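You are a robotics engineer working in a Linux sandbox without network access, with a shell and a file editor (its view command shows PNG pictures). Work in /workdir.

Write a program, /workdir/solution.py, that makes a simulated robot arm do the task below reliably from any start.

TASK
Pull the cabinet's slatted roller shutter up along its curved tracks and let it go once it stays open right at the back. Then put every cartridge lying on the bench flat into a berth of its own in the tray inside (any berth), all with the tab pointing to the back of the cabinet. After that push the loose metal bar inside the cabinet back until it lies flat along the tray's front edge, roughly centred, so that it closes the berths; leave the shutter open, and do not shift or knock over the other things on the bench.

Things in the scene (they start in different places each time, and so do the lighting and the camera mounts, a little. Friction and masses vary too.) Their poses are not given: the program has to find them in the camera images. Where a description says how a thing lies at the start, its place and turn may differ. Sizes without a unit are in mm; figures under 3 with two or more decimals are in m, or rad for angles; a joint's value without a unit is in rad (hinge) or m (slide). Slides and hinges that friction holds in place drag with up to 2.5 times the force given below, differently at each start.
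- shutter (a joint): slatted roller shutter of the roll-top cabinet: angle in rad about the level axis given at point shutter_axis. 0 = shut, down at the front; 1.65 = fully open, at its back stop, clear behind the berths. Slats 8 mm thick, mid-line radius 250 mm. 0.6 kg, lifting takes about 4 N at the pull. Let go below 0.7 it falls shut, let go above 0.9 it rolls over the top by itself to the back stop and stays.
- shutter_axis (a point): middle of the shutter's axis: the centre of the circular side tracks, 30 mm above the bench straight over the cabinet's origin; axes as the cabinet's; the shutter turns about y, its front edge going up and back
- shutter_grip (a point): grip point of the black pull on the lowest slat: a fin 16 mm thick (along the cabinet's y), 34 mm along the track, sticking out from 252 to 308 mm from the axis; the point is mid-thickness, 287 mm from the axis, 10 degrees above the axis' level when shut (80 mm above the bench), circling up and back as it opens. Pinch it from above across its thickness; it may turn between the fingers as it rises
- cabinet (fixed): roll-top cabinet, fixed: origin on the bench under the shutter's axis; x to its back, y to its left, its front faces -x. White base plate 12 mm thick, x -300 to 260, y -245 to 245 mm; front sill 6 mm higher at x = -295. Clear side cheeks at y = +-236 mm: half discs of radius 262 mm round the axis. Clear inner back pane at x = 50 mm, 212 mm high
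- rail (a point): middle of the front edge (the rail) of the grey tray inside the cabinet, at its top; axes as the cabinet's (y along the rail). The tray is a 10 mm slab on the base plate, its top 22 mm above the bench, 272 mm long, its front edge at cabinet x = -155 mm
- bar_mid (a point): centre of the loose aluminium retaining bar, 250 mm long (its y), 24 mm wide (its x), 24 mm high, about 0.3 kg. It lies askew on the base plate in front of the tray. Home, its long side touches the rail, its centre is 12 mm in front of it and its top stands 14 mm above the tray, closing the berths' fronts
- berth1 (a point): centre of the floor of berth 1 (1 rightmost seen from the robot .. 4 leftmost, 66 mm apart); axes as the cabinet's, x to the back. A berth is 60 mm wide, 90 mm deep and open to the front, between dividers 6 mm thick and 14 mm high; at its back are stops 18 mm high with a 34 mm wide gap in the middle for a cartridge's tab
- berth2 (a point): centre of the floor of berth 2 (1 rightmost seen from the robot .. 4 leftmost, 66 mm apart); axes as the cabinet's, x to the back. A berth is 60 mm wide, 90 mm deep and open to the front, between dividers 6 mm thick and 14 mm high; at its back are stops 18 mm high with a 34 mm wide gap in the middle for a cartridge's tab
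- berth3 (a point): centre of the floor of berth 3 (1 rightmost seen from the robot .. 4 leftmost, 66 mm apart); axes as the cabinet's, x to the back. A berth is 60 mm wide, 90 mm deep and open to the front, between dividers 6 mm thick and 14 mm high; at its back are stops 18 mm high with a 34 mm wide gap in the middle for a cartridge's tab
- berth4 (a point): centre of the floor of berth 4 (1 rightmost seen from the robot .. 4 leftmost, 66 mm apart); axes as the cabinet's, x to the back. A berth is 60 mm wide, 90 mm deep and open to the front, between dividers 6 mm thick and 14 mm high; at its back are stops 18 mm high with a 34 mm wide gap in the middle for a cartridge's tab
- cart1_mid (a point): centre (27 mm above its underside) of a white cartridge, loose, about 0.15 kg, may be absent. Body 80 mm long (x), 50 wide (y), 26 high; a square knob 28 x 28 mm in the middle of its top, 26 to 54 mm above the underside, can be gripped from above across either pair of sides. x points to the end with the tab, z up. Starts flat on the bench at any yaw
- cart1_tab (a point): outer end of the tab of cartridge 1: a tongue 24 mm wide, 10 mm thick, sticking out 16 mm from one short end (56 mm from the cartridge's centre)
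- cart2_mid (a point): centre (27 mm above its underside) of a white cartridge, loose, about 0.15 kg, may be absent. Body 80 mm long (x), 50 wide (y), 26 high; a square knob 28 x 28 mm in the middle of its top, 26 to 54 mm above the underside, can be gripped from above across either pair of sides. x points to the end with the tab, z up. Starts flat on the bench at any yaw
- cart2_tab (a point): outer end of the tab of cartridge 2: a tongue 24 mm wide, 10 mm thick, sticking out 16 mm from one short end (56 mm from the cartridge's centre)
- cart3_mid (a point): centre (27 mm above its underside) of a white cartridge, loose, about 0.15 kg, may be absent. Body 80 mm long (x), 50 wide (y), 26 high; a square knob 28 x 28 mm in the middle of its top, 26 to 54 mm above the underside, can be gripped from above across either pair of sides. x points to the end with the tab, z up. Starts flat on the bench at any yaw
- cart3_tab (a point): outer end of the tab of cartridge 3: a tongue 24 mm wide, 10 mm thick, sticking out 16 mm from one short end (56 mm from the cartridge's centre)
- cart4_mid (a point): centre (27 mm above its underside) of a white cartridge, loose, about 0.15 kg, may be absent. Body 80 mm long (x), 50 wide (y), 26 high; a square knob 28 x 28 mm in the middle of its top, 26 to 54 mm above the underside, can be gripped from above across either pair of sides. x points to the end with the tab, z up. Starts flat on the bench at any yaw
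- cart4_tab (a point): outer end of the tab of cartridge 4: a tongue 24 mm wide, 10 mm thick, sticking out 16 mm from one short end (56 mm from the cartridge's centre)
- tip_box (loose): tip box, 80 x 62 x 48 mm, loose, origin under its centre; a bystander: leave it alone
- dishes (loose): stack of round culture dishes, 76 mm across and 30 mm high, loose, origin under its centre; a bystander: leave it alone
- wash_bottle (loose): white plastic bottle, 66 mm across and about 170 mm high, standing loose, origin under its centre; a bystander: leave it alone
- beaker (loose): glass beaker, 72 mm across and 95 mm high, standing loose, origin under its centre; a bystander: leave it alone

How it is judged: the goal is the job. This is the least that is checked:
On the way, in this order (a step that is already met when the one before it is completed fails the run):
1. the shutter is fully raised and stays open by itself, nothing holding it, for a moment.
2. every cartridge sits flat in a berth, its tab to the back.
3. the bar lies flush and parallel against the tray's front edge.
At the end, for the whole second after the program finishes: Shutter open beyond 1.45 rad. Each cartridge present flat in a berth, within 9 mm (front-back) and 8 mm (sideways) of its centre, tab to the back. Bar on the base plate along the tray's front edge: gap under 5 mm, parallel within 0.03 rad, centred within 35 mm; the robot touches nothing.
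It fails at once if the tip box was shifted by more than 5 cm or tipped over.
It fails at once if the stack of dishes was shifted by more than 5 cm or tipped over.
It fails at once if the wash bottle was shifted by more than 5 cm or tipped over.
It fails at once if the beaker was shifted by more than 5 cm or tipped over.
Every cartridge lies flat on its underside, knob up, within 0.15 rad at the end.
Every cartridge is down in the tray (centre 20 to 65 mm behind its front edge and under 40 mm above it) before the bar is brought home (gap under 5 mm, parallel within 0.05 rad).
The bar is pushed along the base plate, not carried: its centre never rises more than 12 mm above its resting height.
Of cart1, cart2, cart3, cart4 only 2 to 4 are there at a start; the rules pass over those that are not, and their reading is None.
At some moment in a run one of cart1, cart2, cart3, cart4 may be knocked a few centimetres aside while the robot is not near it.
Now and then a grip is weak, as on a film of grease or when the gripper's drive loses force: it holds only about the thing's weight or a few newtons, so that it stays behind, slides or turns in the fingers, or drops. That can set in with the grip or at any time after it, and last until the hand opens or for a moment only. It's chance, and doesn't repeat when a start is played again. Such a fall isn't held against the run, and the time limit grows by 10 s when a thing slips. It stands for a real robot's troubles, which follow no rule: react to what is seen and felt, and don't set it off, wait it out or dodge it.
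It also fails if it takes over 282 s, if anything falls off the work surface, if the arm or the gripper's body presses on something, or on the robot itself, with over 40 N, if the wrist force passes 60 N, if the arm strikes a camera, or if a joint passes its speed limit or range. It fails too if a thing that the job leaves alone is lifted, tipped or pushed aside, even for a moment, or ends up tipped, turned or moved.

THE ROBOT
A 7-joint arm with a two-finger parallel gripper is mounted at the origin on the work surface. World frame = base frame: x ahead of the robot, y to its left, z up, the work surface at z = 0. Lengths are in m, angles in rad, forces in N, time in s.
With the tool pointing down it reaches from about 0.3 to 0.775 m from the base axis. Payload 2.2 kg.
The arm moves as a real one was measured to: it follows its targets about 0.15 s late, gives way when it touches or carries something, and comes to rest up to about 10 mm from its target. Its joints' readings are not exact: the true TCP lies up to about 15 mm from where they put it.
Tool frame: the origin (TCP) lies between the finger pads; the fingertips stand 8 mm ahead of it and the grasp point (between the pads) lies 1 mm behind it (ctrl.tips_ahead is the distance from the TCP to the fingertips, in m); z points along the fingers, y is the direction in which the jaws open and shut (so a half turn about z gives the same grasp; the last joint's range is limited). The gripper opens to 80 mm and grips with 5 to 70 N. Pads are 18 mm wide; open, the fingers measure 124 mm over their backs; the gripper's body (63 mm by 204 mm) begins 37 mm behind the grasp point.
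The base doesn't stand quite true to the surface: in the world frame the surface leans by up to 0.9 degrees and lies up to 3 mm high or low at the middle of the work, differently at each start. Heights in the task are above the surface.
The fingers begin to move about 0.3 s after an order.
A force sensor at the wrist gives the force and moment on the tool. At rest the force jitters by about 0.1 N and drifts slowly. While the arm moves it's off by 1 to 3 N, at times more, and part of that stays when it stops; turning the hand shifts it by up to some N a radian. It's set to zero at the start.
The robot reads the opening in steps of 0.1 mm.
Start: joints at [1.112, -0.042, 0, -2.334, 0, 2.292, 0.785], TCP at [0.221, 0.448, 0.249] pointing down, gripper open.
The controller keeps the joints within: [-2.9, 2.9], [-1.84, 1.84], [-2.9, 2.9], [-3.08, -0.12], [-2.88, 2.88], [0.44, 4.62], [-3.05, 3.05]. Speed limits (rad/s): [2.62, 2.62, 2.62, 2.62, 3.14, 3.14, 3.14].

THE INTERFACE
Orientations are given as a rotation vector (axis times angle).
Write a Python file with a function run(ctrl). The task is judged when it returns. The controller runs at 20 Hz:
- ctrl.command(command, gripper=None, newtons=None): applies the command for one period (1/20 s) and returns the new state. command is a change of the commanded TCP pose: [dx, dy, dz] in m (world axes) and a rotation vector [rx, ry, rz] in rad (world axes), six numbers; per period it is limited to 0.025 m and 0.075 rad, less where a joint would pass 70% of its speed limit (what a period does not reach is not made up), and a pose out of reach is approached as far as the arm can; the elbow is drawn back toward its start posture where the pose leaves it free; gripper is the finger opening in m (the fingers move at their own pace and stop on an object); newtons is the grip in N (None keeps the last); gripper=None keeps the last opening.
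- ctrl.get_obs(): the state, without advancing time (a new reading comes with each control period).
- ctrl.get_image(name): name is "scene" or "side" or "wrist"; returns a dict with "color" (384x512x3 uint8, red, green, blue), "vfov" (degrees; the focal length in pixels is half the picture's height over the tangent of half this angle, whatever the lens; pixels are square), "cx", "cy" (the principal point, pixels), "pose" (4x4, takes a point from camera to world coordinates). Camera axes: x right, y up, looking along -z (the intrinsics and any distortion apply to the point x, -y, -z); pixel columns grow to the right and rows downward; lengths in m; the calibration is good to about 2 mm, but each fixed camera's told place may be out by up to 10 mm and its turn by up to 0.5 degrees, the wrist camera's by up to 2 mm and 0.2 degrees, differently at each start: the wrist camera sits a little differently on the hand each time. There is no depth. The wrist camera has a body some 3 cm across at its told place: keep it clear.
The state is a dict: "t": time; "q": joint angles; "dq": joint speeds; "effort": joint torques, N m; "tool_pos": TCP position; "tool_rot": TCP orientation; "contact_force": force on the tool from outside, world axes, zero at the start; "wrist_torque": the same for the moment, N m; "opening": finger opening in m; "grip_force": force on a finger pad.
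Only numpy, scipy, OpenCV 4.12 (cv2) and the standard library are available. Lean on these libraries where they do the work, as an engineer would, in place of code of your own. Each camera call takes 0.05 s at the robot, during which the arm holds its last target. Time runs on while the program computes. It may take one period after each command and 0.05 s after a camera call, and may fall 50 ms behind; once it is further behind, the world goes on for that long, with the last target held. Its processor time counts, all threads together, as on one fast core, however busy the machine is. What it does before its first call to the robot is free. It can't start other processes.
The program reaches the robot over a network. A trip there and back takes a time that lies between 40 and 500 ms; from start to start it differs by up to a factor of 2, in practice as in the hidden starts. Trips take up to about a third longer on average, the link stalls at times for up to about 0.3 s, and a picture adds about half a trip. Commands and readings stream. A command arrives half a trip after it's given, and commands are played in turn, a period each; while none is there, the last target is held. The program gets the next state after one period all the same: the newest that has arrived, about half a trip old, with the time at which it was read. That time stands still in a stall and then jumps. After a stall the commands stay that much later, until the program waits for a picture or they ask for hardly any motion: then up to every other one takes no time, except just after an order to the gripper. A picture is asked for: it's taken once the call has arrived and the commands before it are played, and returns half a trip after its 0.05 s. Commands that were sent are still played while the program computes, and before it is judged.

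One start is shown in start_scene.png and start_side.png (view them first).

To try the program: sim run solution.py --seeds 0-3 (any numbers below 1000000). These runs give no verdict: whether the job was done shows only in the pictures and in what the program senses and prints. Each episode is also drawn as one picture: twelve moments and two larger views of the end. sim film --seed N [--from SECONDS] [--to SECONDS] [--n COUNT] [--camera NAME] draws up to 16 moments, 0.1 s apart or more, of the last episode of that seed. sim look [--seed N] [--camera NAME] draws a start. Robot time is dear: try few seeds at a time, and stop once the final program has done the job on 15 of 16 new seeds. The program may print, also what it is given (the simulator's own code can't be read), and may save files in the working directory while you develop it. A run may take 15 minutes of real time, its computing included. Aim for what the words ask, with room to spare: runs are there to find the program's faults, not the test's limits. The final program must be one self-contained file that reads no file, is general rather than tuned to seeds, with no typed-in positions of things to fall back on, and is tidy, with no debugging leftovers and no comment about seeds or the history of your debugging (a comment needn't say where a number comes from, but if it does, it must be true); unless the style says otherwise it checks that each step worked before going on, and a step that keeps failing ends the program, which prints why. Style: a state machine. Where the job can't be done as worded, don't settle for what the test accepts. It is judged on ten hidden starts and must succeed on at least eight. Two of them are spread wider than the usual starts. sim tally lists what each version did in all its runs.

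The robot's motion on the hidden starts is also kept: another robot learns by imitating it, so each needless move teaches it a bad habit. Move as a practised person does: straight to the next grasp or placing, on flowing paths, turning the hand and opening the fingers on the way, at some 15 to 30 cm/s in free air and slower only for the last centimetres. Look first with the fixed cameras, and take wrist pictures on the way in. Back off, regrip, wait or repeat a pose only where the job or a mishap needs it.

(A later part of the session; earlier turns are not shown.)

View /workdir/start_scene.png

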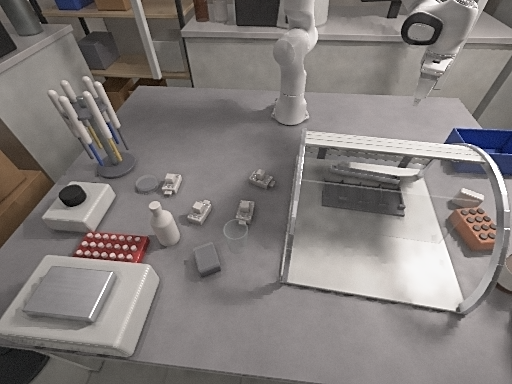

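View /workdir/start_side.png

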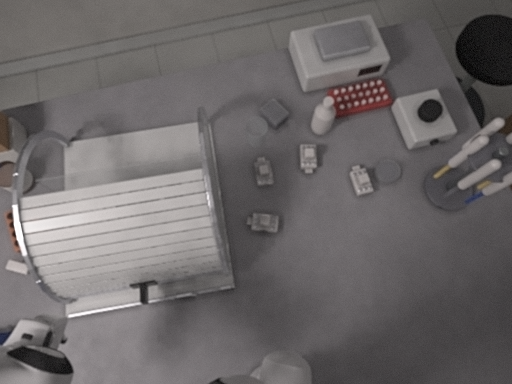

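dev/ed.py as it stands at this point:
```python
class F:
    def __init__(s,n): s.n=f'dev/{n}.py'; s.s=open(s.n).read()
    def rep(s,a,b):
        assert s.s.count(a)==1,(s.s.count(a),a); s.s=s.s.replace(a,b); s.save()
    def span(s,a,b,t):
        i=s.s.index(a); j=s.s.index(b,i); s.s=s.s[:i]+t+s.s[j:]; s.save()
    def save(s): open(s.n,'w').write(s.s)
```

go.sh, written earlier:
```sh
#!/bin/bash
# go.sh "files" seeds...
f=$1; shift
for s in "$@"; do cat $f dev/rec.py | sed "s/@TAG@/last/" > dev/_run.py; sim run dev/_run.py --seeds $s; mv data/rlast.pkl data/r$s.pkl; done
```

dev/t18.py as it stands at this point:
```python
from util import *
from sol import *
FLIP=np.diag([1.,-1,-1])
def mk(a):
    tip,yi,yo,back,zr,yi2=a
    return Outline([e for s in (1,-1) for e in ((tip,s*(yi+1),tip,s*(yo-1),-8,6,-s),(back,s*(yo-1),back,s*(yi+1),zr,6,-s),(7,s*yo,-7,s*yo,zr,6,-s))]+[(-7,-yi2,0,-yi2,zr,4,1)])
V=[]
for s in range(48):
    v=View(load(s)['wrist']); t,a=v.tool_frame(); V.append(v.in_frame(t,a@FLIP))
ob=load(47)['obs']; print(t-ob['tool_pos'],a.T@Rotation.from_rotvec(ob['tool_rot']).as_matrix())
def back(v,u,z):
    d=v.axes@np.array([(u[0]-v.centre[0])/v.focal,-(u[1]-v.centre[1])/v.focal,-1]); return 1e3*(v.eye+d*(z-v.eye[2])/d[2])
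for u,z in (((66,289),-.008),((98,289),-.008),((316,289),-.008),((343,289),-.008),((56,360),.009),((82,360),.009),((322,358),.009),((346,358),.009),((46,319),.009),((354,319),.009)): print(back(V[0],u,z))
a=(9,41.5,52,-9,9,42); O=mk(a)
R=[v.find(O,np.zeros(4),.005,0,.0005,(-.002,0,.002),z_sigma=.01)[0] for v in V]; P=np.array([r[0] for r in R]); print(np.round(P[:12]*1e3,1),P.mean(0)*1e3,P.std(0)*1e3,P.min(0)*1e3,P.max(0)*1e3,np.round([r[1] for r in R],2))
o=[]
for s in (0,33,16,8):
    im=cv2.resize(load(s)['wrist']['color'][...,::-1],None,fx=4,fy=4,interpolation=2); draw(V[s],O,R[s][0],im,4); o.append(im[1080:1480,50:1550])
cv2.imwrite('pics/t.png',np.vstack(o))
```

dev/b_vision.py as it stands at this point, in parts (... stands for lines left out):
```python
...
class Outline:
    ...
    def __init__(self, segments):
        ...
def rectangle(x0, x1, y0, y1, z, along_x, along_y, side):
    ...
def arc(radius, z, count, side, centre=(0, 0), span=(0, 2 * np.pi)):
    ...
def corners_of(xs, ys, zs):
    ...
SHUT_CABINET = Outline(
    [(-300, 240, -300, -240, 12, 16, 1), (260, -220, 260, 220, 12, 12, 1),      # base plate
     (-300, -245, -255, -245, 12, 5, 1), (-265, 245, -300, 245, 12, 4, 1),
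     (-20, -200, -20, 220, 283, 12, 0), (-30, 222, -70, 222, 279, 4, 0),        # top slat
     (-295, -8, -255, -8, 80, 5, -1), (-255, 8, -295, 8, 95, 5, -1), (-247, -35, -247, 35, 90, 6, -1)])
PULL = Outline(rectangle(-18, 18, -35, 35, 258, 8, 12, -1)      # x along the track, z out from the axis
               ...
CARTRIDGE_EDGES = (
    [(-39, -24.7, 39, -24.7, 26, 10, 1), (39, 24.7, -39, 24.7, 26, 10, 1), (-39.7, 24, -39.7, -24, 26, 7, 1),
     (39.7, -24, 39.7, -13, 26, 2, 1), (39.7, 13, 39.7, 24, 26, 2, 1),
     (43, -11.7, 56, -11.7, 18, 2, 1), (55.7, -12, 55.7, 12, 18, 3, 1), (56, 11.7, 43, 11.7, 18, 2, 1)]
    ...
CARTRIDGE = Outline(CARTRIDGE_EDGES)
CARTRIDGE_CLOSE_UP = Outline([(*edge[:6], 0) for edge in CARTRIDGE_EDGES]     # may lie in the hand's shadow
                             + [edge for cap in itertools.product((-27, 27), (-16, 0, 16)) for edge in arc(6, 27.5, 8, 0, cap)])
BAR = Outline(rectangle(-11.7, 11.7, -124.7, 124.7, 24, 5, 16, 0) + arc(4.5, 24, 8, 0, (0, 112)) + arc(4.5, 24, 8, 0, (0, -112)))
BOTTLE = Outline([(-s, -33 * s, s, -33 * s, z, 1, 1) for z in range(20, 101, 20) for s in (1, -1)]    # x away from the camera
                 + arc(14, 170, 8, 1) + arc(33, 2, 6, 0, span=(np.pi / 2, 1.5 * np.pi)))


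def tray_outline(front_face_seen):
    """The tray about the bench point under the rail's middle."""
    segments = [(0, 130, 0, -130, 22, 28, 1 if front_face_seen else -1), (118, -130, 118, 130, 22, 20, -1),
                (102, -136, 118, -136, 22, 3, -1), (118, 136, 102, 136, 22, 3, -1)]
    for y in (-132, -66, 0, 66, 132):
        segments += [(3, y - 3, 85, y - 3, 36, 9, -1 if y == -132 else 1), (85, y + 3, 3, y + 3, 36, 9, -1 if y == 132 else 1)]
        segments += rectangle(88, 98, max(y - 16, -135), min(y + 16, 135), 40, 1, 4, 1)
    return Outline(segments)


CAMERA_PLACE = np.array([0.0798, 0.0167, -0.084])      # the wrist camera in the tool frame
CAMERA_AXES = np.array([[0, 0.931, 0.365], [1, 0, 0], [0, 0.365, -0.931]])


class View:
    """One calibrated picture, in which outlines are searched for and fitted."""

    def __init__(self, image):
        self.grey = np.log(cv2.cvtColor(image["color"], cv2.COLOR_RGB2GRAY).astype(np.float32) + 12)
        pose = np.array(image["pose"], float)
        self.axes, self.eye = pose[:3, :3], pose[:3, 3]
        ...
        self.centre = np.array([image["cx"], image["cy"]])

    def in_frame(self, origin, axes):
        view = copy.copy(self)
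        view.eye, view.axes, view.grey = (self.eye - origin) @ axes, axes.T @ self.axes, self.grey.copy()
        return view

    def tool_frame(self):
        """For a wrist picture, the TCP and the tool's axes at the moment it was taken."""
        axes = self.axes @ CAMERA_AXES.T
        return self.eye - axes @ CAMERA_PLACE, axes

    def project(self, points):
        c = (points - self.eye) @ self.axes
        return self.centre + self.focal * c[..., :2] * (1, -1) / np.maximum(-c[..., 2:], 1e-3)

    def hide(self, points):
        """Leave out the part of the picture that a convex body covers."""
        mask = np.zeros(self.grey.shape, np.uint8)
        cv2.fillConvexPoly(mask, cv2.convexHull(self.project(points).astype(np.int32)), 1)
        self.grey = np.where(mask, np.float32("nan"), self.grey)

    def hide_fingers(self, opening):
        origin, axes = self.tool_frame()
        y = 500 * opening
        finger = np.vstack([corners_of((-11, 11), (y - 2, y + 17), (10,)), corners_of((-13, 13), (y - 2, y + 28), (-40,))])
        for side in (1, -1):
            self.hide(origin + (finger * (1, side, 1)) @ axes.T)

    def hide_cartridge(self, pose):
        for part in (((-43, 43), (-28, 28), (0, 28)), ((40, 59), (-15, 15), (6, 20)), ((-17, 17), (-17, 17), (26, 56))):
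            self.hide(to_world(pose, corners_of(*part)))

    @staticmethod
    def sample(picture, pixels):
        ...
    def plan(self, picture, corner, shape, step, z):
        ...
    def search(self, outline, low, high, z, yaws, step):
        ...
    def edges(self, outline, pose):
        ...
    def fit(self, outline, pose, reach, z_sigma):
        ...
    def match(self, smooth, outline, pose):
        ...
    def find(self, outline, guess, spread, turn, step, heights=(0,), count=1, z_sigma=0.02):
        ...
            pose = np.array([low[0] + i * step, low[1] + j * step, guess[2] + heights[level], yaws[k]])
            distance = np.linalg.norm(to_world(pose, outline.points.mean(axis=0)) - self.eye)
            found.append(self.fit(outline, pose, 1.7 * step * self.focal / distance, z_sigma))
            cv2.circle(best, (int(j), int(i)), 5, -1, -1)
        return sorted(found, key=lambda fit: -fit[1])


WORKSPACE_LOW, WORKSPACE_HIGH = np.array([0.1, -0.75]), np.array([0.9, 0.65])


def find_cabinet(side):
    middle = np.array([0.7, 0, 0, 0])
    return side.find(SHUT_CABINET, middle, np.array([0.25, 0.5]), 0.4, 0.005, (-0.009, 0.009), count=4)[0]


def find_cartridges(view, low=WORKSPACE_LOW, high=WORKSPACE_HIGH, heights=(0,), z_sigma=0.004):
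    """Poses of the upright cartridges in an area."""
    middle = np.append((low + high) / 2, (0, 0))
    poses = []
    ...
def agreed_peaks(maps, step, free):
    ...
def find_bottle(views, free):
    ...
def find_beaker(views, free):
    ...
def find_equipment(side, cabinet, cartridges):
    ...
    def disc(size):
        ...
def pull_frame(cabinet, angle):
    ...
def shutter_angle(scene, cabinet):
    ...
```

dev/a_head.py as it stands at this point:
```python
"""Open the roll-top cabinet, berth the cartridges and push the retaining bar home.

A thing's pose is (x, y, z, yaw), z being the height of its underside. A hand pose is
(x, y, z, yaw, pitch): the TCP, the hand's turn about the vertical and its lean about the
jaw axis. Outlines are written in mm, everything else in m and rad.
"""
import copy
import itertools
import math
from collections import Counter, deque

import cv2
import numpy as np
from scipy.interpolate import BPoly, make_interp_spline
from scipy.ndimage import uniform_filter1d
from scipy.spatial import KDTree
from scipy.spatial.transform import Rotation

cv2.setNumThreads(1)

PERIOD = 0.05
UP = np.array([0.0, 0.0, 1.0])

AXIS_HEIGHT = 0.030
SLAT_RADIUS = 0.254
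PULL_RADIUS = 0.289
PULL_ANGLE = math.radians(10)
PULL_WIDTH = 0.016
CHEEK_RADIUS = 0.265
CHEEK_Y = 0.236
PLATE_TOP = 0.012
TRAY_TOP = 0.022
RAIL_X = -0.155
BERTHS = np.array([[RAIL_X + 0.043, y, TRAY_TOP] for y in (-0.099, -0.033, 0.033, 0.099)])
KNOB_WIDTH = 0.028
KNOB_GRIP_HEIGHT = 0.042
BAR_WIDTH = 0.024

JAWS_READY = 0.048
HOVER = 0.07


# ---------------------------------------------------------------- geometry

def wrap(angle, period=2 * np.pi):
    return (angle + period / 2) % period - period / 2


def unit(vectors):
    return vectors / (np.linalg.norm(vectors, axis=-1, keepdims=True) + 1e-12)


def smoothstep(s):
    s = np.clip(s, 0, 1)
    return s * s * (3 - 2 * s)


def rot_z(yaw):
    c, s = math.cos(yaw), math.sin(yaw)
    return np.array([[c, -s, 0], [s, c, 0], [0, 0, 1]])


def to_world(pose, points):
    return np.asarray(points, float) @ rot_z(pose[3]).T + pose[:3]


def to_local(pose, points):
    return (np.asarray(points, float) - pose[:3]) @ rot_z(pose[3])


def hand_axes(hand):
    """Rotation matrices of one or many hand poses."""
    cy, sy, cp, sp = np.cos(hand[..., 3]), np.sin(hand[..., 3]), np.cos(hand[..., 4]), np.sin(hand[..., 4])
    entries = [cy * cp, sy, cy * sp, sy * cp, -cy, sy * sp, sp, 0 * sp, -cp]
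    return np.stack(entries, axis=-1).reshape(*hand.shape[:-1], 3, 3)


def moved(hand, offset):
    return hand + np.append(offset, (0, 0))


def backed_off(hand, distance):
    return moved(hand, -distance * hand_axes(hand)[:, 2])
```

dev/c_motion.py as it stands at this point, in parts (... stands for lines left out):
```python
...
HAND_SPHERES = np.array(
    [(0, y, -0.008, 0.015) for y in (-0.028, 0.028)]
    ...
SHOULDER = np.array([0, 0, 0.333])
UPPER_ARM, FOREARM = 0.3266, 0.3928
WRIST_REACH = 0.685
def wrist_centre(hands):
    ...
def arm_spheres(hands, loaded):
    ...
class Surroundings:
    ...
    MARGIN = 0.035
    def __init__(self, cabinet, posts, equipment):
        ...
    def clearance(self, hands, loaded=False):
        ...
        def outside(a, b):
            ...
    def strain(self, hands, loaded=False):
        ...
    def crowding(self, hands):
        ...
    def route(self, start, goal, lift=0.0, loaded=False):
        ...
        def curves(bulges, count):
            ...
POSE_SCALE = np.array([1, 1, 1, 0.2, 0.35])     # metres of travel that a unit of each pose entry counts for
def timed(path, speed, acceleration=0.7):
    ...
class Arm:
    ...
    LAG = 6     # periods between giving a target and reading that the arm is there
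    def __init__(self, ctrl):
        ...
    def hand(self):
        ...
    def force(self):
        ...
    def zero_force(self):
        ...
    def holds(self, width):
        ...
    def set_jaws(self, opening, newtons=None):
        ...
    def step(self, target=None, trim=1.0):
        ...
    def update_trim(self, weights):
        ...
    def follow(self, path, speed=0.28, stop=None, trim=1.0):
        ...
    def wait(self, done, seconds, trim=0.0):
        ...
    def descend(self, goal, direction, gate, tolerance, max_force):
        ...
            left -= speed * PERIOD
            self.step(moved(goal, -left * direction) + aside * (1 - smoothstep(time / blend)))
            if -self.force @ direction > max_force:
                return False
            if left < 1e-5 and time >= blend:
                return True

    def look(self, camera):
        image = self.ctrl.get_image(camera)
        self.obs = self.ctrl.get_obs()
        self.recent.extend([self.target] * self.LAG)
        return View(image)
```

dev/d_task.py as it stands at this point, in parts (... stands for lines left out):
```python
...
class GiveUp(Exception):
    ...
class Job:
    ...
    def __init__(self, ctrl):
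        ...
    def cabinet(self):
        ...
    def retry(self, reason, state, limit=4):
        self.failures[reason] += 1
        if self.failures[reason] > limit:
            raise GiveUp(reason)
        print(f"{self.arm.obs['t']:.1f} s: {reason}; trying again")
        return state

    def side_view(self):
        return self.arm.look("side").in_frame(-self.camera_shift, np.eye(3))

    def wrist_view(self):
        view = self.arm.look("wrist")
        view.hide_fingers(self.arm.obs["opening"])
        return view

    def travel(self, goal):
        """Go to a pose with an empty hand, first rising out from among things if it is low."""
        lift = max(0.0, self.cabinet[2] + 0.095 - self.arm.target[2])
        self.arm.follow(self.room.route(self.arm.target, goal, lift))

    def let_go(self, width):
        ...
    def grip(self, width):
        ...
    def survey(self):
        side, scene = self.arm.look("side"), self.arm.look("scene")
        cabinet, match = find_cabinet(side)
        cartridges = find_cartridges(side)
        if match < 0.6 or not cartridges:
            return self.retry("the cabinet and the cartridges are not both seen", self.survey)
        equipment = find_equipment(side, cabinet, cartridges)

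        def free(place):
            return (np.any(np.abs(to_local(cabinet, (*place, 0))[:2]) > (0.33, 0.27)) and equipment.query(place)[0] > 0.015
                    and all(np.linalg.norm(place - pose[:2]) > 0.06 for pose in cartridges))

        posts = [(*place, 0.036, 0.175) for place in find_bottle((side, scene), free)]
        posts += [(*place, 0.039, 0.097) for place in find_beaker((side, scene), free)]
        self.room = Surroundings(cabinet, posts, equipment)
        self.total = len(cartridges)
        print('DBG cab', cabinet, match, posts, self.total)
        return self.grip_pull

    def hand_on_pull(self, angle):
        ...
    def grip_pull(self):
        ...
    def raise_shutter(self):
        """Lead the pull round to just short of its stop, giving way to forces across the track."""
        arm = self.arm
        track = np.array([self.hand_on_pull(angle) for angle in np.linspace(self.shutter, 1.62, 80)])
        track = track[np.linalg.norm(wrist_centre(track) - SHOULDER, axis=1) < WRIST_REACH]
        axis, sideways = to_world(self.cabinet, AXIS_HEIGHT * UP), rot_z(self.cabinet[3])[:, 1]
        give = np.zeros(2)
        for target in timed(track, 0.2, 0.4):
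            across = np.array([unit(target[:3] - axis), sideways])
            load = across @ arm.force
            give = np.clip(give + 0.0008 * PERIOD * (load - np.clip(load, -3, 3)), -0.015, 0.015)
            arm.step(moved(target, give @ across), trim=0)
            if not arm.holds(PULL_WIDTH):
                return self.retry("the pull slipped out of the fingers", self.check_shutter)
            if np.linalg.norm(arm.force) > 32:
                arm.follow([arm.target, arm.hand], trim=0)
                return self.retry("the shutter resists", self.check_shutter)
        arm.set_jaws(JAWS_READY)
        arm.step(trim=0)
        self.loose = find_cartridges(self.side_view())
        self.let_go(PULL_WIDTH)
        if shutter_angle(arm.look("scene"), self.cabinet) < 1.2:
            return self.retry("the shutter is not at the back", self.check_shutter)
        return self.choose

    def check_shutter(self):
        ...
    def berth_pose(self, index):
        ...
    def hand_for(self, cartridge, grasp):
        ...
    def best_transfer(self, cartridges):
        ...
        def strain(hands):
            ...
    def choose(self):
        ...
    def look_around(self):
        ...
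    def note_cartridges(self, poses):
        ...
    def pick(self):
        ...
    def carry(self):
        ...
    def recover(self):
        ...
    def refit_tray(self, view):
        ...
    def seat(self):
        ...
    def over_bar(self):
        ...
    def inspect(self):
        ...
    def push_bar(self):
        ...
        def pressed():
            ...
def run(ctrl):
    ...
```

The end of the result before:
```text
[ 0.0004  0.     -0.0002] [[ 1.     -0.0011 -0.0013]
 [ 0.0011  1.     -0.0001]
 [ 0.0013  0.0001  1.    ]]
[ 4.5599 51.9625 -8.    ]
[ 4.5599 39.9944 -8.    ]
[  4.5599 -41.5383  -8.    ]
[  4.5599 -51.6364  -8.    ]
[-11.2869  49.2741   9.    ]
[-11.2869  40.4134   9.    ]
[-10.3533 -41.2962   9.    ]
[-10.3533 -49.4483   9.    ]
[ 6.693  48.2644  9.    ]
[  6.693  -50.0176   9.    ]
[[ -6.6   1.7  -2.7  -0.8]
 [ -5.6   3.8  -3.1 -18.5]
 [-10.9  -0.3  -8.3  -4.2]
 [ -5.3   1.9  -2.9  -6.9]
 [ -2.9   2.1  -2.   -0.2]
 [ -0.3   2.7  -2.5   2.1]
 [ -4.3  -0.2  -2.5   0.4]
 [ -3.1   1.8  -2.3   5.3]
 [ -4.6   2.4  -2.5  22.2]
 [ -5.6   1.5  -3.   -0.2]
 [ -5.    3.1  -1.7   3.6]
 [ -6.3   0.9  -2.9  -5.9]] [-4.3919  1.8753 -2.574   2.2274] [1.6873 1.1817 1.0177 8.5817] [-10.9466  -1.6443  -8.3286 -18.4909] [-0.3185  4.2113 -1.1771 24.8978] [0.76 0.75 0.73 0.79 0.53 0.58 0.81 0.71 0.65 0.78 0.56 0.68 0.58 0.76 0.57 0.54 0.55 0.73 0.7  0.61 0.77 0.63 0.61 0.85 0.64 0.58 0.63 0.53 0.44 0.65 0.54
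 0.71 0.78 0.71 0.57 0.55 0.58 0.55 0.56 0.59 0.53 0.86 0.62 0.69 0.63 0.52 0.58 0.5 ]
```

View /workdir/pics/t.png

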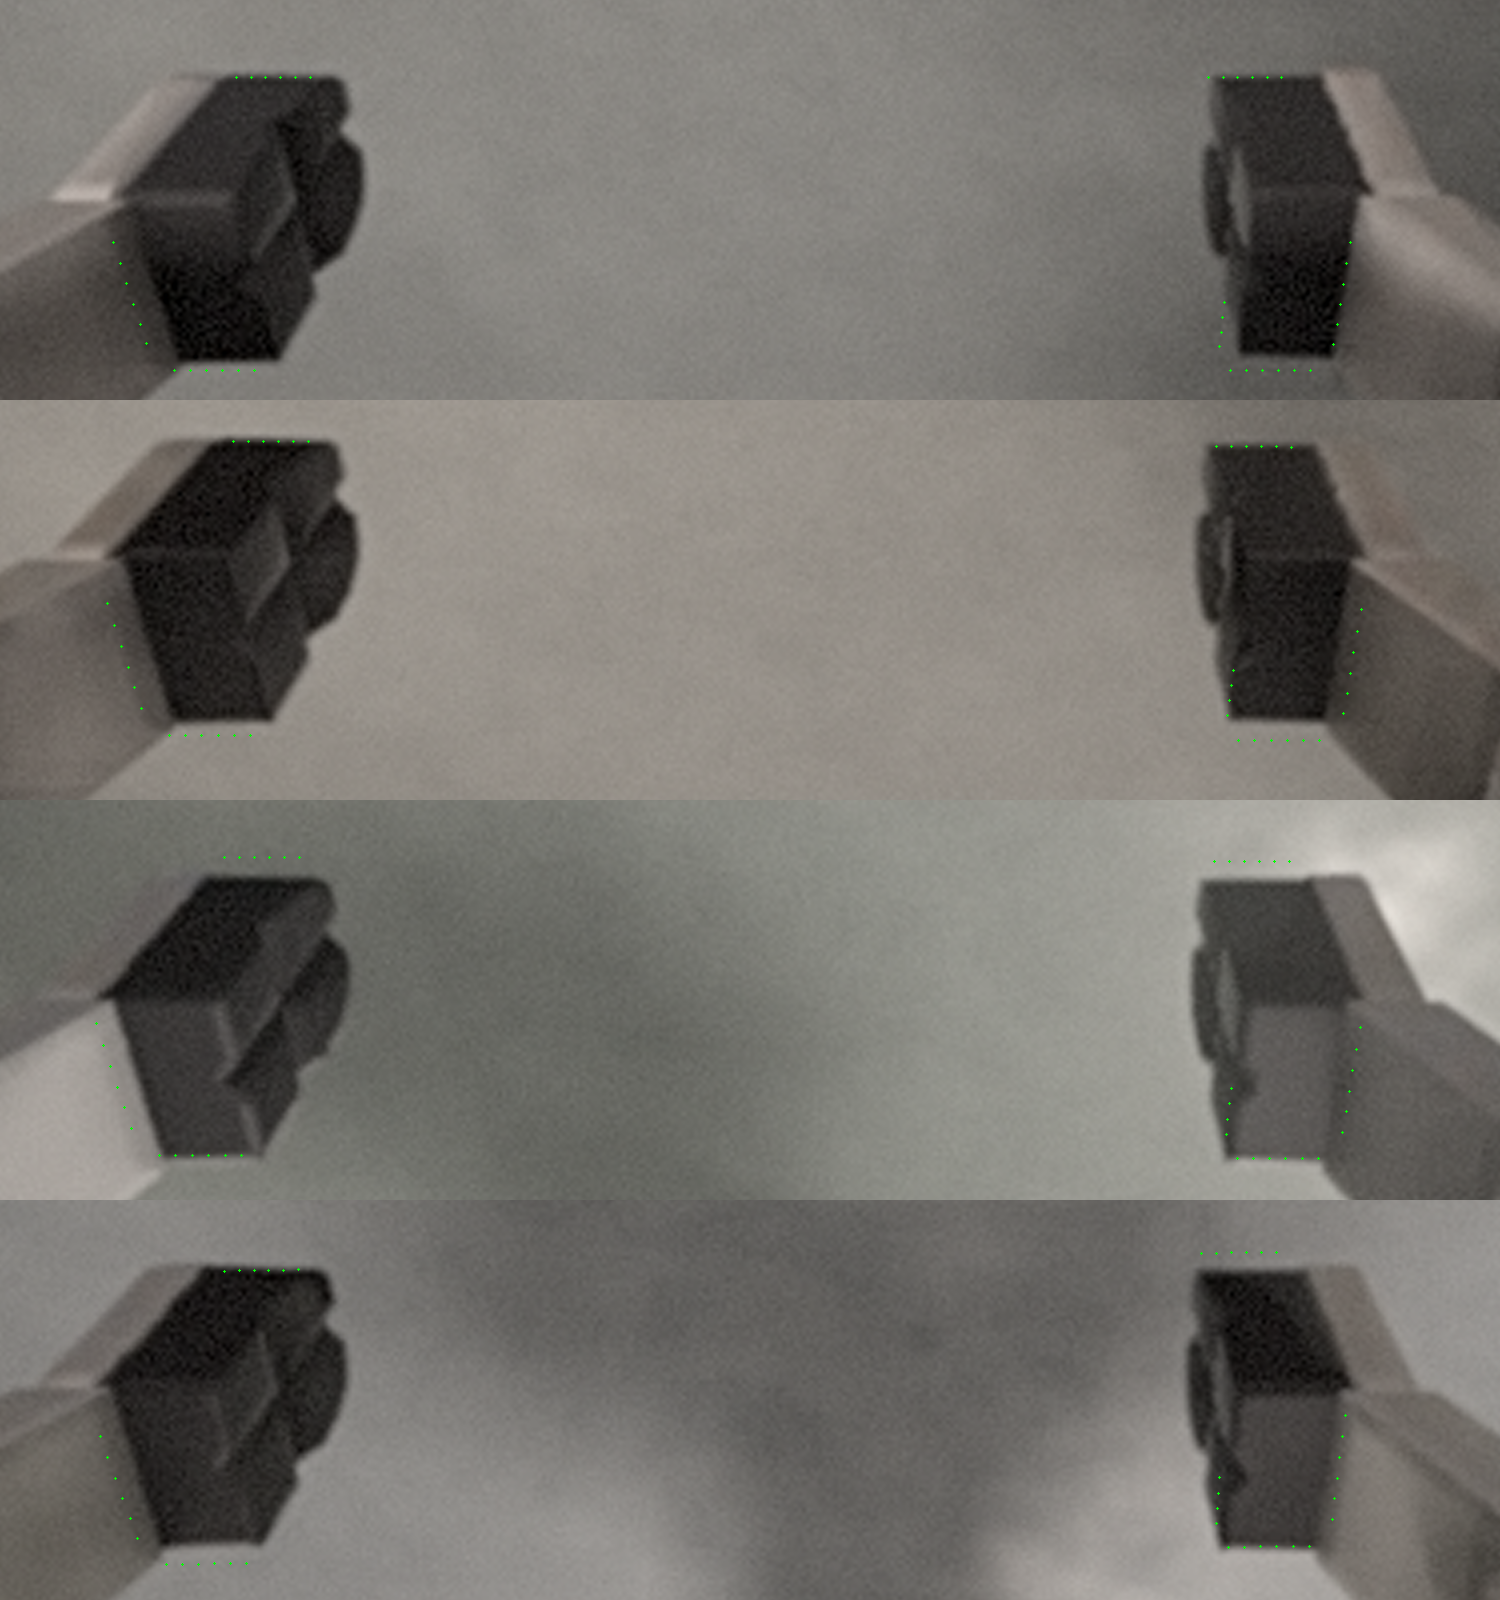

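```bash
cd /workdir; sed -i '/^for u,z in/,$d' dev/t18.py; cat >> dev/t18.py <<'E'
S=[((330,77),(230,77),-6,6),((185,360),(275,360),10,6),((137,225),(171,345),10,5),((361,205),(363,165),0,3),((284,353),(311,302),6,4),
   ((1315,77),(1222,77),-6,6),((1246,355),(1328,355),10,6),((1336,345),(1357,215),10,5),((1203,170),(1204,215),0,3),((1232,300),(1238,345),10,4)]
seg=[]
for a,b,z,n in S:
    p,q=[back(V[0],((x+50)/4-.375,(y+1080)/4-.375),z/1000) for x,y in (a,b)]; seg.append([*p[:2],*q[:2],z,n,-1])
def fitall(seg):
    O=Outline(seg); R=[v.find(O,np.zeros(4),.005,0,.0005,(-.002,0,.002),z_sigma=.005)[0] for v in V]; return O,R,np.array([r[0] for r in R])
for it in range(3):
    O,R,P=fitall(seg); m=P.mean(0); m[3]=m[3]
    for s in seg:
        p=1e3*to_world(m,np.array([[s[0],s[1],s[4]],[s[2],s[3],s[4]]])/1e3); s[:5]=[round(float(x),1) for x in (*p[0,:2],*p[1,:2],p[0,2])]
print(P.mean(0)*1e3,P.std(0)*1e3,P.min(0)*1e3,P.max(0)*1e3,np.round([r[1] for r in R],2)); print(P[[3,4,16,20,33,43]]*1e3); print([tuple(s[:6]) for s in seg])
o=[]
for s in (0,33,16,8):
    im=cv2.resize(load(s)['wrist']['color'][...,::-1],None,fx=4,fy=4,interpolation=2); draw(V[s],O,R[s][0],im,4); o.append(im[1080:1480,50:1550])
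cv2.imwrite('pics/t.png',np.vstack(o))
E
python3 dev/t18.py
```

```text
[ 0.0004  0.     -0.0002] [[ 1.     -0.0011 -0.0013]
 [ 0.0011  1.     -0.0001]
 [ 0.0013  0.0001  1.    ]]
[-0.0025  0.0114 -0.0303  0.1359] [0.8862 0.7318 0.8869 3.0402] [-1.4842 -1.3256 -1.7101 -5.7471] [1.7759 1.6529 1.4143 7.5961] [0.98 0.98 0.98 0.97 0.89 0.97 0.98 0.99 0.98 0.98 0.98 0.93 0.97 0.97 0.98 0.97 0.89 0.97 0.97 0.87 0.98 0.99 0.98 0.99 0.98 0.98 0.97 0.99 0.97 0.94 0.98
 0.95 0.98 0.99 0.98 0.93 0.98 0.96 0.97 0.97 0.98 0.99 0.98 0.98 0.97 0.99 0.97 0.99]
[[ 0.4645 -0.3243  0.8501  4.1337]
 [ 0.3282 -0.1237 -1.6419  7.5961]
 [-0.7842  0.2297  0.8585 -3.4044]
 [ 0.3353 -0.2074  0.5705  1.6582]
 [ 1.7759 -0.2687 -0.634   1.2116]
 [ 1.4806 -0.0719  0.0012 -3.4126]]
[(7.4, 40.9, 7.5, 50.0, -6.8, 6), (-8.7, 48.5, -8.7, 41.0, 9.2, 6), (6.1, 48.8, -7.0, 49.3, 9.2, 5), (-1.8, 37.0, 2.7, 36.0, -0.8, 3), (-12.7, 43.1, -6.7, 39.5, 5.2, 4), (6.8, -49.2, 6.9, -40.7, -6.8, 6), (-8.7, -40.6, -8.8, -47.4, 9.2, 6), (-7.6, -48.0, 6.4, -48.1, 9.2, 5), (1.7, -38.2, -3.5, -38.6, -0.8, 3), (-2.5, -38.9, -7.6, -39.8, 9.2, 4)]
```

```bash
cd /workdir; PYTHONPATH=dev python3 - <<'E'
from ed import F
v=F('b_vision')
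v.span("    def tool_frame","    def project","")
v.span("    def hide_fingers","    def hide_cartridge","")
v.span("CAMERA_PLACE = ","class View","")
v.rep("\n\ndef tray_outline","""OPEN_PADS = Outline([(*edge, -1) for edge in (      # as the wrist camera sees them, about the TCP, z away from the tips
    (7.4, 40.9, 7.5, 50.0, -6.8, 6), (-8.7, 48.5, -8.7, 41.0, 9.2, 6), (6.1, 48.8, -7.0, 49.3, 9.2, 5),
    (-1.8, 37.0, 2.7, 36.0, -0.8, 3), (-12.7, 43.1, -6.7, 39.5, 5.2, 4), (6.8, -49.2, 6.9, -40.7, -6.8, 6),
    (-8.7, -40.6, -8.8, -47.4, 9.2, 6), (-7.6, -48.0, 6.4, -48.1, 9.2, 5), (1.7, -38.2, -3.5, -38.6, -0.8, 3),
    (-2.5, -38.9, -7.6, -39.8, 9.2, 4))])


def tray_outline""")
v.rep("WORKSPACE_LOW, WORKSPACE_HIGH = np",'''class WristView(View):
    """A wrist picture, with the TCP and the tool's axes at the moment it was taken."""

    def __init__(self, image, mount_error):
        super().__init__(image)
        self.tool = self.axes @ CAMERA_AXES.T
        self.tcp = self.eye - self.tool @ CAMERA_PLACE
        self.eye = self.eye + self.tool @ mount_error

    def measure_mount_error(self):
        """How far the camera sits from its told place, judged by where the wide open fingers appear."""
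        flip = np.diag([1, -1, -1])
        pads = self.in_frame(self.tcp, self.tool @ flip)
        offset, match = pads.find(OPEN_PADS, np.zeros(4), 0.003, 0, 0.0005, (-0.0015, 0, 0.0015), z_sigma=0.005)[0]
        return -flip @ offset[:3] if match > 0.75 else np.zeros(3)

    def hide_fingers(self, opening):
        y = 500 * opening
        finger = np.vstack([corners_of((-11, 11), (y - 2, y + 17), (10,)), corners_of((-13, 13), (y - 2, y + 28), (-40,))])
        for side in (1, -1):
            self.hide(self.tcp + (finger * (1, side, 1)) @ self.tool.T)


WORKSPACE_LOW, WORKSPACE_HIGH = np''')
v.span("WORKSPACE_LOW, WORKSPACE_HIGH = np","def find_cabinet","")
h=F('a_head')
h.rep("\nJAWS_READY","""
WORKSPACE_LOW, WORKSPACE_HIGH = np.array([0.1, -0.75]), np.array([0.9, 0.65])
CAMERA_PLACE = np.array([0.0798, 0.0167, -0.084])      # the wrist camera in the tool frame
CAMERA_AXES = np.array([[0, 0.931, 0.365], [1, 0, 0], [0, 0.365, -0.931]])

JAWS_READY""")
h.rep("RAIL_X + 0.045","RAIL_X + 0.044")
m=F('c_motion'); m.rep("def look(self","def picture(self"); m.rep("return View(image)","return image")
t=F('d_task')
t.span("    def side_view","        view.hide_fingers",'''    def side_view(self):
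        return View(self.arm.picture("side")).in_frame(-self.camera_shift, np.eye(3))

    def scene_view(self):
        return View(self.arm.picture("scene"))

    def wrist_view(self):
        view = WristView(self.arm.picture("wrist"), self.mount_error)
''')
t.rep('self.arm.look("side"), self.arm.look("scene")','self.side_view(), self.scene_view()\n        self.mount_error = WristView(self.arm.picture("wrist"), np.zeros(3)).measure_mount_error()')
t.s=t.s.replace('self.arm.look("scene")','self.scene_view()').replace('arm.look("scene")','self.scene_view()')
t.rep("        self.tray_fitted = False\n","        self.mount_error = np.zeros(3)\n        self.tray_fitted = False\n")
t.rep("tcp, tool = view.tool_frame()","tcp, tool = view.tcp, view.tool")
t.rep("np.linspace(-0.6, 0.6, 17)","0.07 * np.arange(-6, 9)")
t.rep("        amiss = set()\n","        self.refit_tray(copy.copy(view))\n        amiss = set()\n")
t.rep("print('DBG cab', cabinet, match, posts, self.total)","print('DBG cab', cabinet, match, len(posts), self.total, self.mount_error)")
E
cat > dev/r.sh <<'E'
#!/bin/bash
for s in "$@"; do dev/go.sh "dev/a_head.py dev/b_vision.py dev/c_motion.py dev/d_task.py $X" $s | sed -E 's/([0-9]\.[0-9]{4})[0-9]+/\1/g' > data/o$s.txt; grep -vE "${V:-DBG (grip|cart|cab|pull)}|^1 run|printed" data/o$s.txt; done
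E
dev/r.sh 44 0 7 28
```

```text
seed 44: ran (68.08 s, 1.12 s of it while the program computed)
  peaks (forces smoothed over 0.04 s; joint_speed as a share of its limit): {'wrist_N': 21.66, 'joint_speed': 0.43}
    DBG choice [ 0.3573 -0.3645  0.0004 -0.5575] 1 [3.1416 0.    ] 0.0148 [0.1929, 0.2960]
    DBG held [-0.0001 -0.0012 -0.004  -0.0044] 0.5905 0.0278
    DBG tray [ 0.0027 -0.0103  0.0008  0.0147] 0.7025
    DBG seat [ 0.0002 -0.     -0.0015 -0.0018 -0.    ] [-9.1709 -3.1361 27.93  ]
    DBG choice [ 0.5027 -0.2541  0.0002 -2.4126] 2 [3.1416 0.    ] 0.3884 [0.0559, 0.1364]
    DBG held [ 0.002  -0.0005 -0.0008 -0.0015] 0.5904 0.0279
    DBG tray [ 0.001   0.0036 -0.0022 -0.0093] 0.7163
    DBG seat [ 0.0007  0.001   0.0019 -0.0125  0.0006] [-1.4978  0.0105  4.984 ]
    DBG choice [ 0.5422 -0.1494  0.0003  0.1422] 3 [1.5708 0.35  ] 0.6291 [0.0329, 0.1070]
    DBG held [-0.0015  0.0045  0.004   0.0034] 0.5745 0.0278
    DBG tray [-0.0012  0.0015 -0.0002 -0.0149] 0.2675
    DBG seat [ 0.0016  0.001   0.006  -0.0004  0.0029] [-2.6672 -0.5955  9.3405]
    DBG choice [ 0.6701 -0.0846  0.0001 -2.8263] 0 [ 1.5708 -0.42  ] 4.4608 [-0.0107, 0.0096]
    DBG held [-0.0004 -0.0055  0.      0.0151] 0.6529 0.0277
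    DBG tray [-0.0016 -0.0013  0.0032 -0.0035] 0.2825
    DBG seat [ 0.0017  0.0006  0.0058 -0.0066 -0.0031] [-6.8222  1.2527 13.3653]
    DBG tray [-0.0068 -0.006   0.003   0.0106] 0.1247
    DBG placed 0 [0.0029 0.0012 0.0048] -0.0394 0.8659
    DBG placed 1 [ 0.0032 -0.004   0.0048] -0.0134 0.9593
    DBG placed 2 [ 0.0029 -0.0022  0.0017] 0.0074 0.9425
    DBG placed 3 [ 0.0039 -0.0039  0.0002] 0.0193 0.8157
    DBG bar [-0.2161  0.0143  0.0109] -0.0589 0.8489
    DBG pushed [-0.0034  0.0038  0.0022 -0.0193  0.0136] [-9.3487 -2.0586  5.2098]
    DBG bar end -0.0018 0.0052 -0.0060 0.9451
    Done: the shutter is open, the cartridges are berthed and the bar is home
seed 44 drawn, picture: /workdir/pics/film_58_44.png
seed 0: ran (87.64 s, 2.58 s of it while the program computed)
  peaks (forces smoothed over 0.04 s; joint_speed as a share of its limit): {'wrist_N': 14.36, 'joint_speed': 0.42}
    DBG choice [ 0.3409 -0.2887  0.0003 -1.3585] 1 [3.1416 0.    ] 0.0882 [0.1183, 0.2260]
    DBG held [-0.0007 -0.0003 -0.0002 -0.013 ] 0.6281 0.0278
    DBG tray [-0.0044 -0.0057  0.0004  0.0126] 0.5329
    DBG seat [-0.0003  0.      0.0002 -0.0021 -0.0003] [-3.0898  0.3173  7.4199]
    DBG choice [ 0.4807 -0.4491  0.0002 -1.7088] 2 [3.1416 0.    ] 0.1716 [0.1651, 0.1387]
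    DBG held [-0.0011  0.0002 -0.001   0.0031] 0.6440 0.0278
    DBG tray [0.0059 0.0001 0.0006 0.0042] 0.6086
    DBG seat [ 0.0011 -0.0007  0.0001  0.0083 -0.0041] [-0.1221 -0.0753  1.9391]
    DBG choice [ 0.5906 -0.2091  0.0002 -1.3128] 0 [3.1416 0.42  ] 0.8311 [0.0266, 0.0436]
    DBG held [-0.001  -0.0005  0.0012  0.0008] 0.7244 0.0278
    DBG tray [-0.0044 -0.0031  0.0023  0.0163] 0.4219
    DBG seat [ 0.001  -0.0002  0.0003  0.0068 -0.0098] [-0.1549 -0.0776  3.8168]
    DBG choice [ 0.6154 -0.377   0.0002 -3.1217] 3 [3.1416 0.35  ] 1.0556 [0.0937, 0.0302]
    DBG held [ 0.0012 -0.0005  0.002  -0.0077] 0.6427 0.0278
    DBG tray [ 0.0016  0.0055  0.0003 -0.0043] 0.2031
    DBG seat [-0.0002 -0.0001  0.004   0.0005  0.0019] [-2.2696 -1.5453  8.717 ]
    DBG tray [-0.0026 -0.0053  0.003  -0.0141] 0.1061
    DBG placed 0 [ 0.0033  0.0069 -0.0006] 0.1413 0.4506
    DBG placed 1 [-0.0038 -0.0013  0.0021] 0.0002 0.9175
    DBG placed 2 [ 0.0013 -0.0027  0.0039] 0.0030 0.9316
    DBG placed 3 [-0.0007  0.0001  0.0013] 0.0157 0.9189
    60.6 s: a cartridge does not sit in its berth; trying again
    60.6 s: a cartridge is not seen lying upright; trying again
    DBG choice [ 0.5326  0.0342  0.0223 -0.0456] 0 [3.1416 0.    ] 0.2260 [0.0256, 0.2459]
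    67.0 s: the cartridge is not where it was; trying again
    67.0 s: a cartridge is not seen lying upright; trying again
    DBG choice [ 0.5322  0.0341  0.0222 -0.0486] 0 [3.1416 0.    ] 0.2273 [0.0255, 0.2464]
    DBG held [-0.0014  0.0001  0.0029  0.0233] 0.5606 0.0278
    DBG tray [-0.0017 -0.0069 -0.0026  0.0079] 0.2208
    DBG seat [ 0.0002  0.0007  0.0059 -0.0001  0.0015] [-5.6612 -0.1341  9.9495]
    DBG tray [-0.002   0.0012  0.0026  0.0166] 0.1234
    DBG placed 0 [ 0.0028 -0.003   0.0011] -0.0760 0.6046
    DBG placed 1 [-0.0044 -0.0011  0.0032] -0.0075 0.9011
    DBG placed 2 [ 0.001  -0.0029  0.0038] 0.0093 0.9192
    DBG placed 3 [-0.001  -0.      0.0014] 0.0092 0.8510
    DBG bar [-0.2151  0.0142  0.0116] -0.0659 0.8073
    DBG pushed [-0.0019  0.0045  0.0032 -0.0072 -0.0217] [-9.0017  1.4616  4.5747]
    DBG bar end -0.0014 0.0087 -0.0059 0.8074
    Done: the shutter is open, the cartridges are berthed and the bar is home
seed 0 drawn, picture: /workdir/pics/film_59_0.png
seed 7: ran (51.82 s, 1.14 s of it while the program computed)
  peaks (forces smoothed over 0.04 s; joint_speed as a share of its limit): {'wrist_N': 17.24, 'joint_speed': 0.47}
    DBG choice [ 0.4634 -0.1209  0.0002 -2.0702] 1 [3.1416 0.21  ] 0.3424 [0.0399, 0.1565]
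    DBG held [-0.0087 -0.0001 -0.0016  0.0099] 0.4185 0.0279
    DBG tray [ 0.0016 -0.0059  0.0009  0.0035] 0.8498
    DBG seat [ 0.0003  0.0001 -0.0003 -0.0005 -0.0002] [-0.0283 -0.7435  3.1521]
    DBG choice [ 0.6764 -0.2624  0.0002  2.7247] 2 [ 0.   -0.28] 1.5186 [0.0804, 0.0078]
    DBG held [ 0.0026  0.0007  0.0004 -0.0174] 0.5075 0.0278
    DBG tray [ 0.0015 -0.0008 -0.0004  0.0153] 0.7494
    DBG seat [-0.0006 -0.0002  0.0014 -0.0056 -0.0033] [-2.7207 -0.8863  7.2383]
    DBG tray [-0.      0.0025  0.0014 -0.0122] 0.9180
    DBG placed 1 [-0.0096 -0.005   0.0028] -0.0251 0.5458
    DBG placed 2 [ 0.0032 -0.0017  0.0037] 0.0101 0.9514
    36.4 s: a cartridge does not sit in its berth; trying again
    DBG choice [ 0.4811  0.2239  0.0353 -0.0362] 1 [0. 0.] -0.0098 [0.0829, 0.3904]
    DBG held [-0.0024 -0.     -0.0001  0.0033] 0.5447 0.0278
    DBG tray [-0.0027 -0.0015 -0.0035  0.001 ] 0.7977
    DBG seat [-0.     -0.0001  0.0039  0.0035  0.0025] [-10.4595  -6.0489  32.2647]
    DBG tray [ 0.002   0.0022  0.0036 -0.0017] 0.8252
    DBG placed 1 [-0.0016 -0.0012  0.0029] -0.0080 0.9476
    DBG placed 2 [ 0.0041 -0.0013  0.0024] 0.0083 0.9638
    DBG bar [-0.2117  0.0148  0.0105] 0.0673 0.8173
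    DBG pushed [-0.0022  0.0043  0.0031 -0.0007  0.0296] [-8.9786  1.7028  3.5198]
    DBG bar end -0.0003 0.0064 0.0035 0.8643
    Done: the shutter is open, the cartridges are berthed and the bar is home
seed 7 drawn, picture: /workdir/pics/film_60_7.png
seed 28: ran (66.71 s, 1.35 s of it while the program computed)
  peaks (forces smoothed over 0.04 s; joint_speed as a share of its limit): {'wrist_N': 17.51, 'joint_speed': 0.47}
    DBG choice [ 0.431  -0.4426  0.0002 -1.4137] 1 [3.1416 0.    ] 0.0978 [0.2634, 0.1877]
    DBG held [-0.0011  0.0001 -0.0001 -0.0024] 0.5845 0.0278
    DBG tray [ 0.0023 -0.0057  0.0009  0.0068] 0.7929
    DBG seat [ 0.0003 -0.0001 -0.0003  0.0052 -0.0033] [-1.4812 -0.3945  4.7408]
    DBG choice [ 0.5794 -0.2728  0.0001  0.4246] 0 [0. 0.] 0.2278 [0.1016, 0.0587]
    DBG held [-0.0021 -0.0004  0.0002 -0.0064] 0.6670 0.0278
    DBG tray [-0.0011 -0.0009 -0.0031 -0.0018] 0.6817
    DBG seat [-0.0002 -0.0001  0.0045 -0.0002  0.0021] [-3.8163 -1.6397  9.2954]
    DBG choice [ 0.341  -0.2889  0.0002 -2.3849] 3 [3.1416 0.    ] 0.1913 [0.1481, 0.2811]
    DBG held [ 0.0024 -0.0005 -0.0006 -0.0042] 0.5815 0.0278
    DBG tray [0.0056 0.0014 0.0007 0.024 ] 0.3780
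    DBG seat [-0.0001  0.      0.0035 -0.0025  0.0008] [-1.3649 -0.572   4.9482]
    DBG choice [ 0.6617 -0.158   0.0002  2.9839] 2 [0.   0.07] 1.3843 [0.0052, 0.0702]
    DBG held [0.0026 0.     0.0002 0.0037] 0.5947 0.0278
    DBG tray [0.0019 0.0032 0.003  0.0026] 0.6270
    DBG seat [-0.     -0.0014  0.0033  0.0033  0.0046] [-1.045  -0.4116  4.2873]
    DBG tray [ 0.0023  0.003  -0.0032 -0.0009] 0.2417
    DBG placed 0 [ 0.0026 -0.0023  0.0022] -0.0141 0.8442
    DBG placed 1 [ 0.0032 -0.0025  0.002 ] -0.0008 0.9211
    DBG placed 2 [ 0.0032 -0.001   0.0014] 0.0183 0.9159
    DBG placed 3 [ 0.0011 -0.0033  0.0001] 0.0127 0.8032
    DBG bar [-0.2127 -0.0083  0.0107] 0.0840 0.7476
    DBG pushed [-0.003   0.0012  0.0033  0.0236  0.0174] [-9.1943 -0.6432  3.1552]
    DBG bar end 0.0003 0.0020 -0.0039 0.8704
    Done: the shutter is open, the cartridges are berthed and the bar is home
seed 28 drawn, picture: /workdir/pics/film_61_28.png
```

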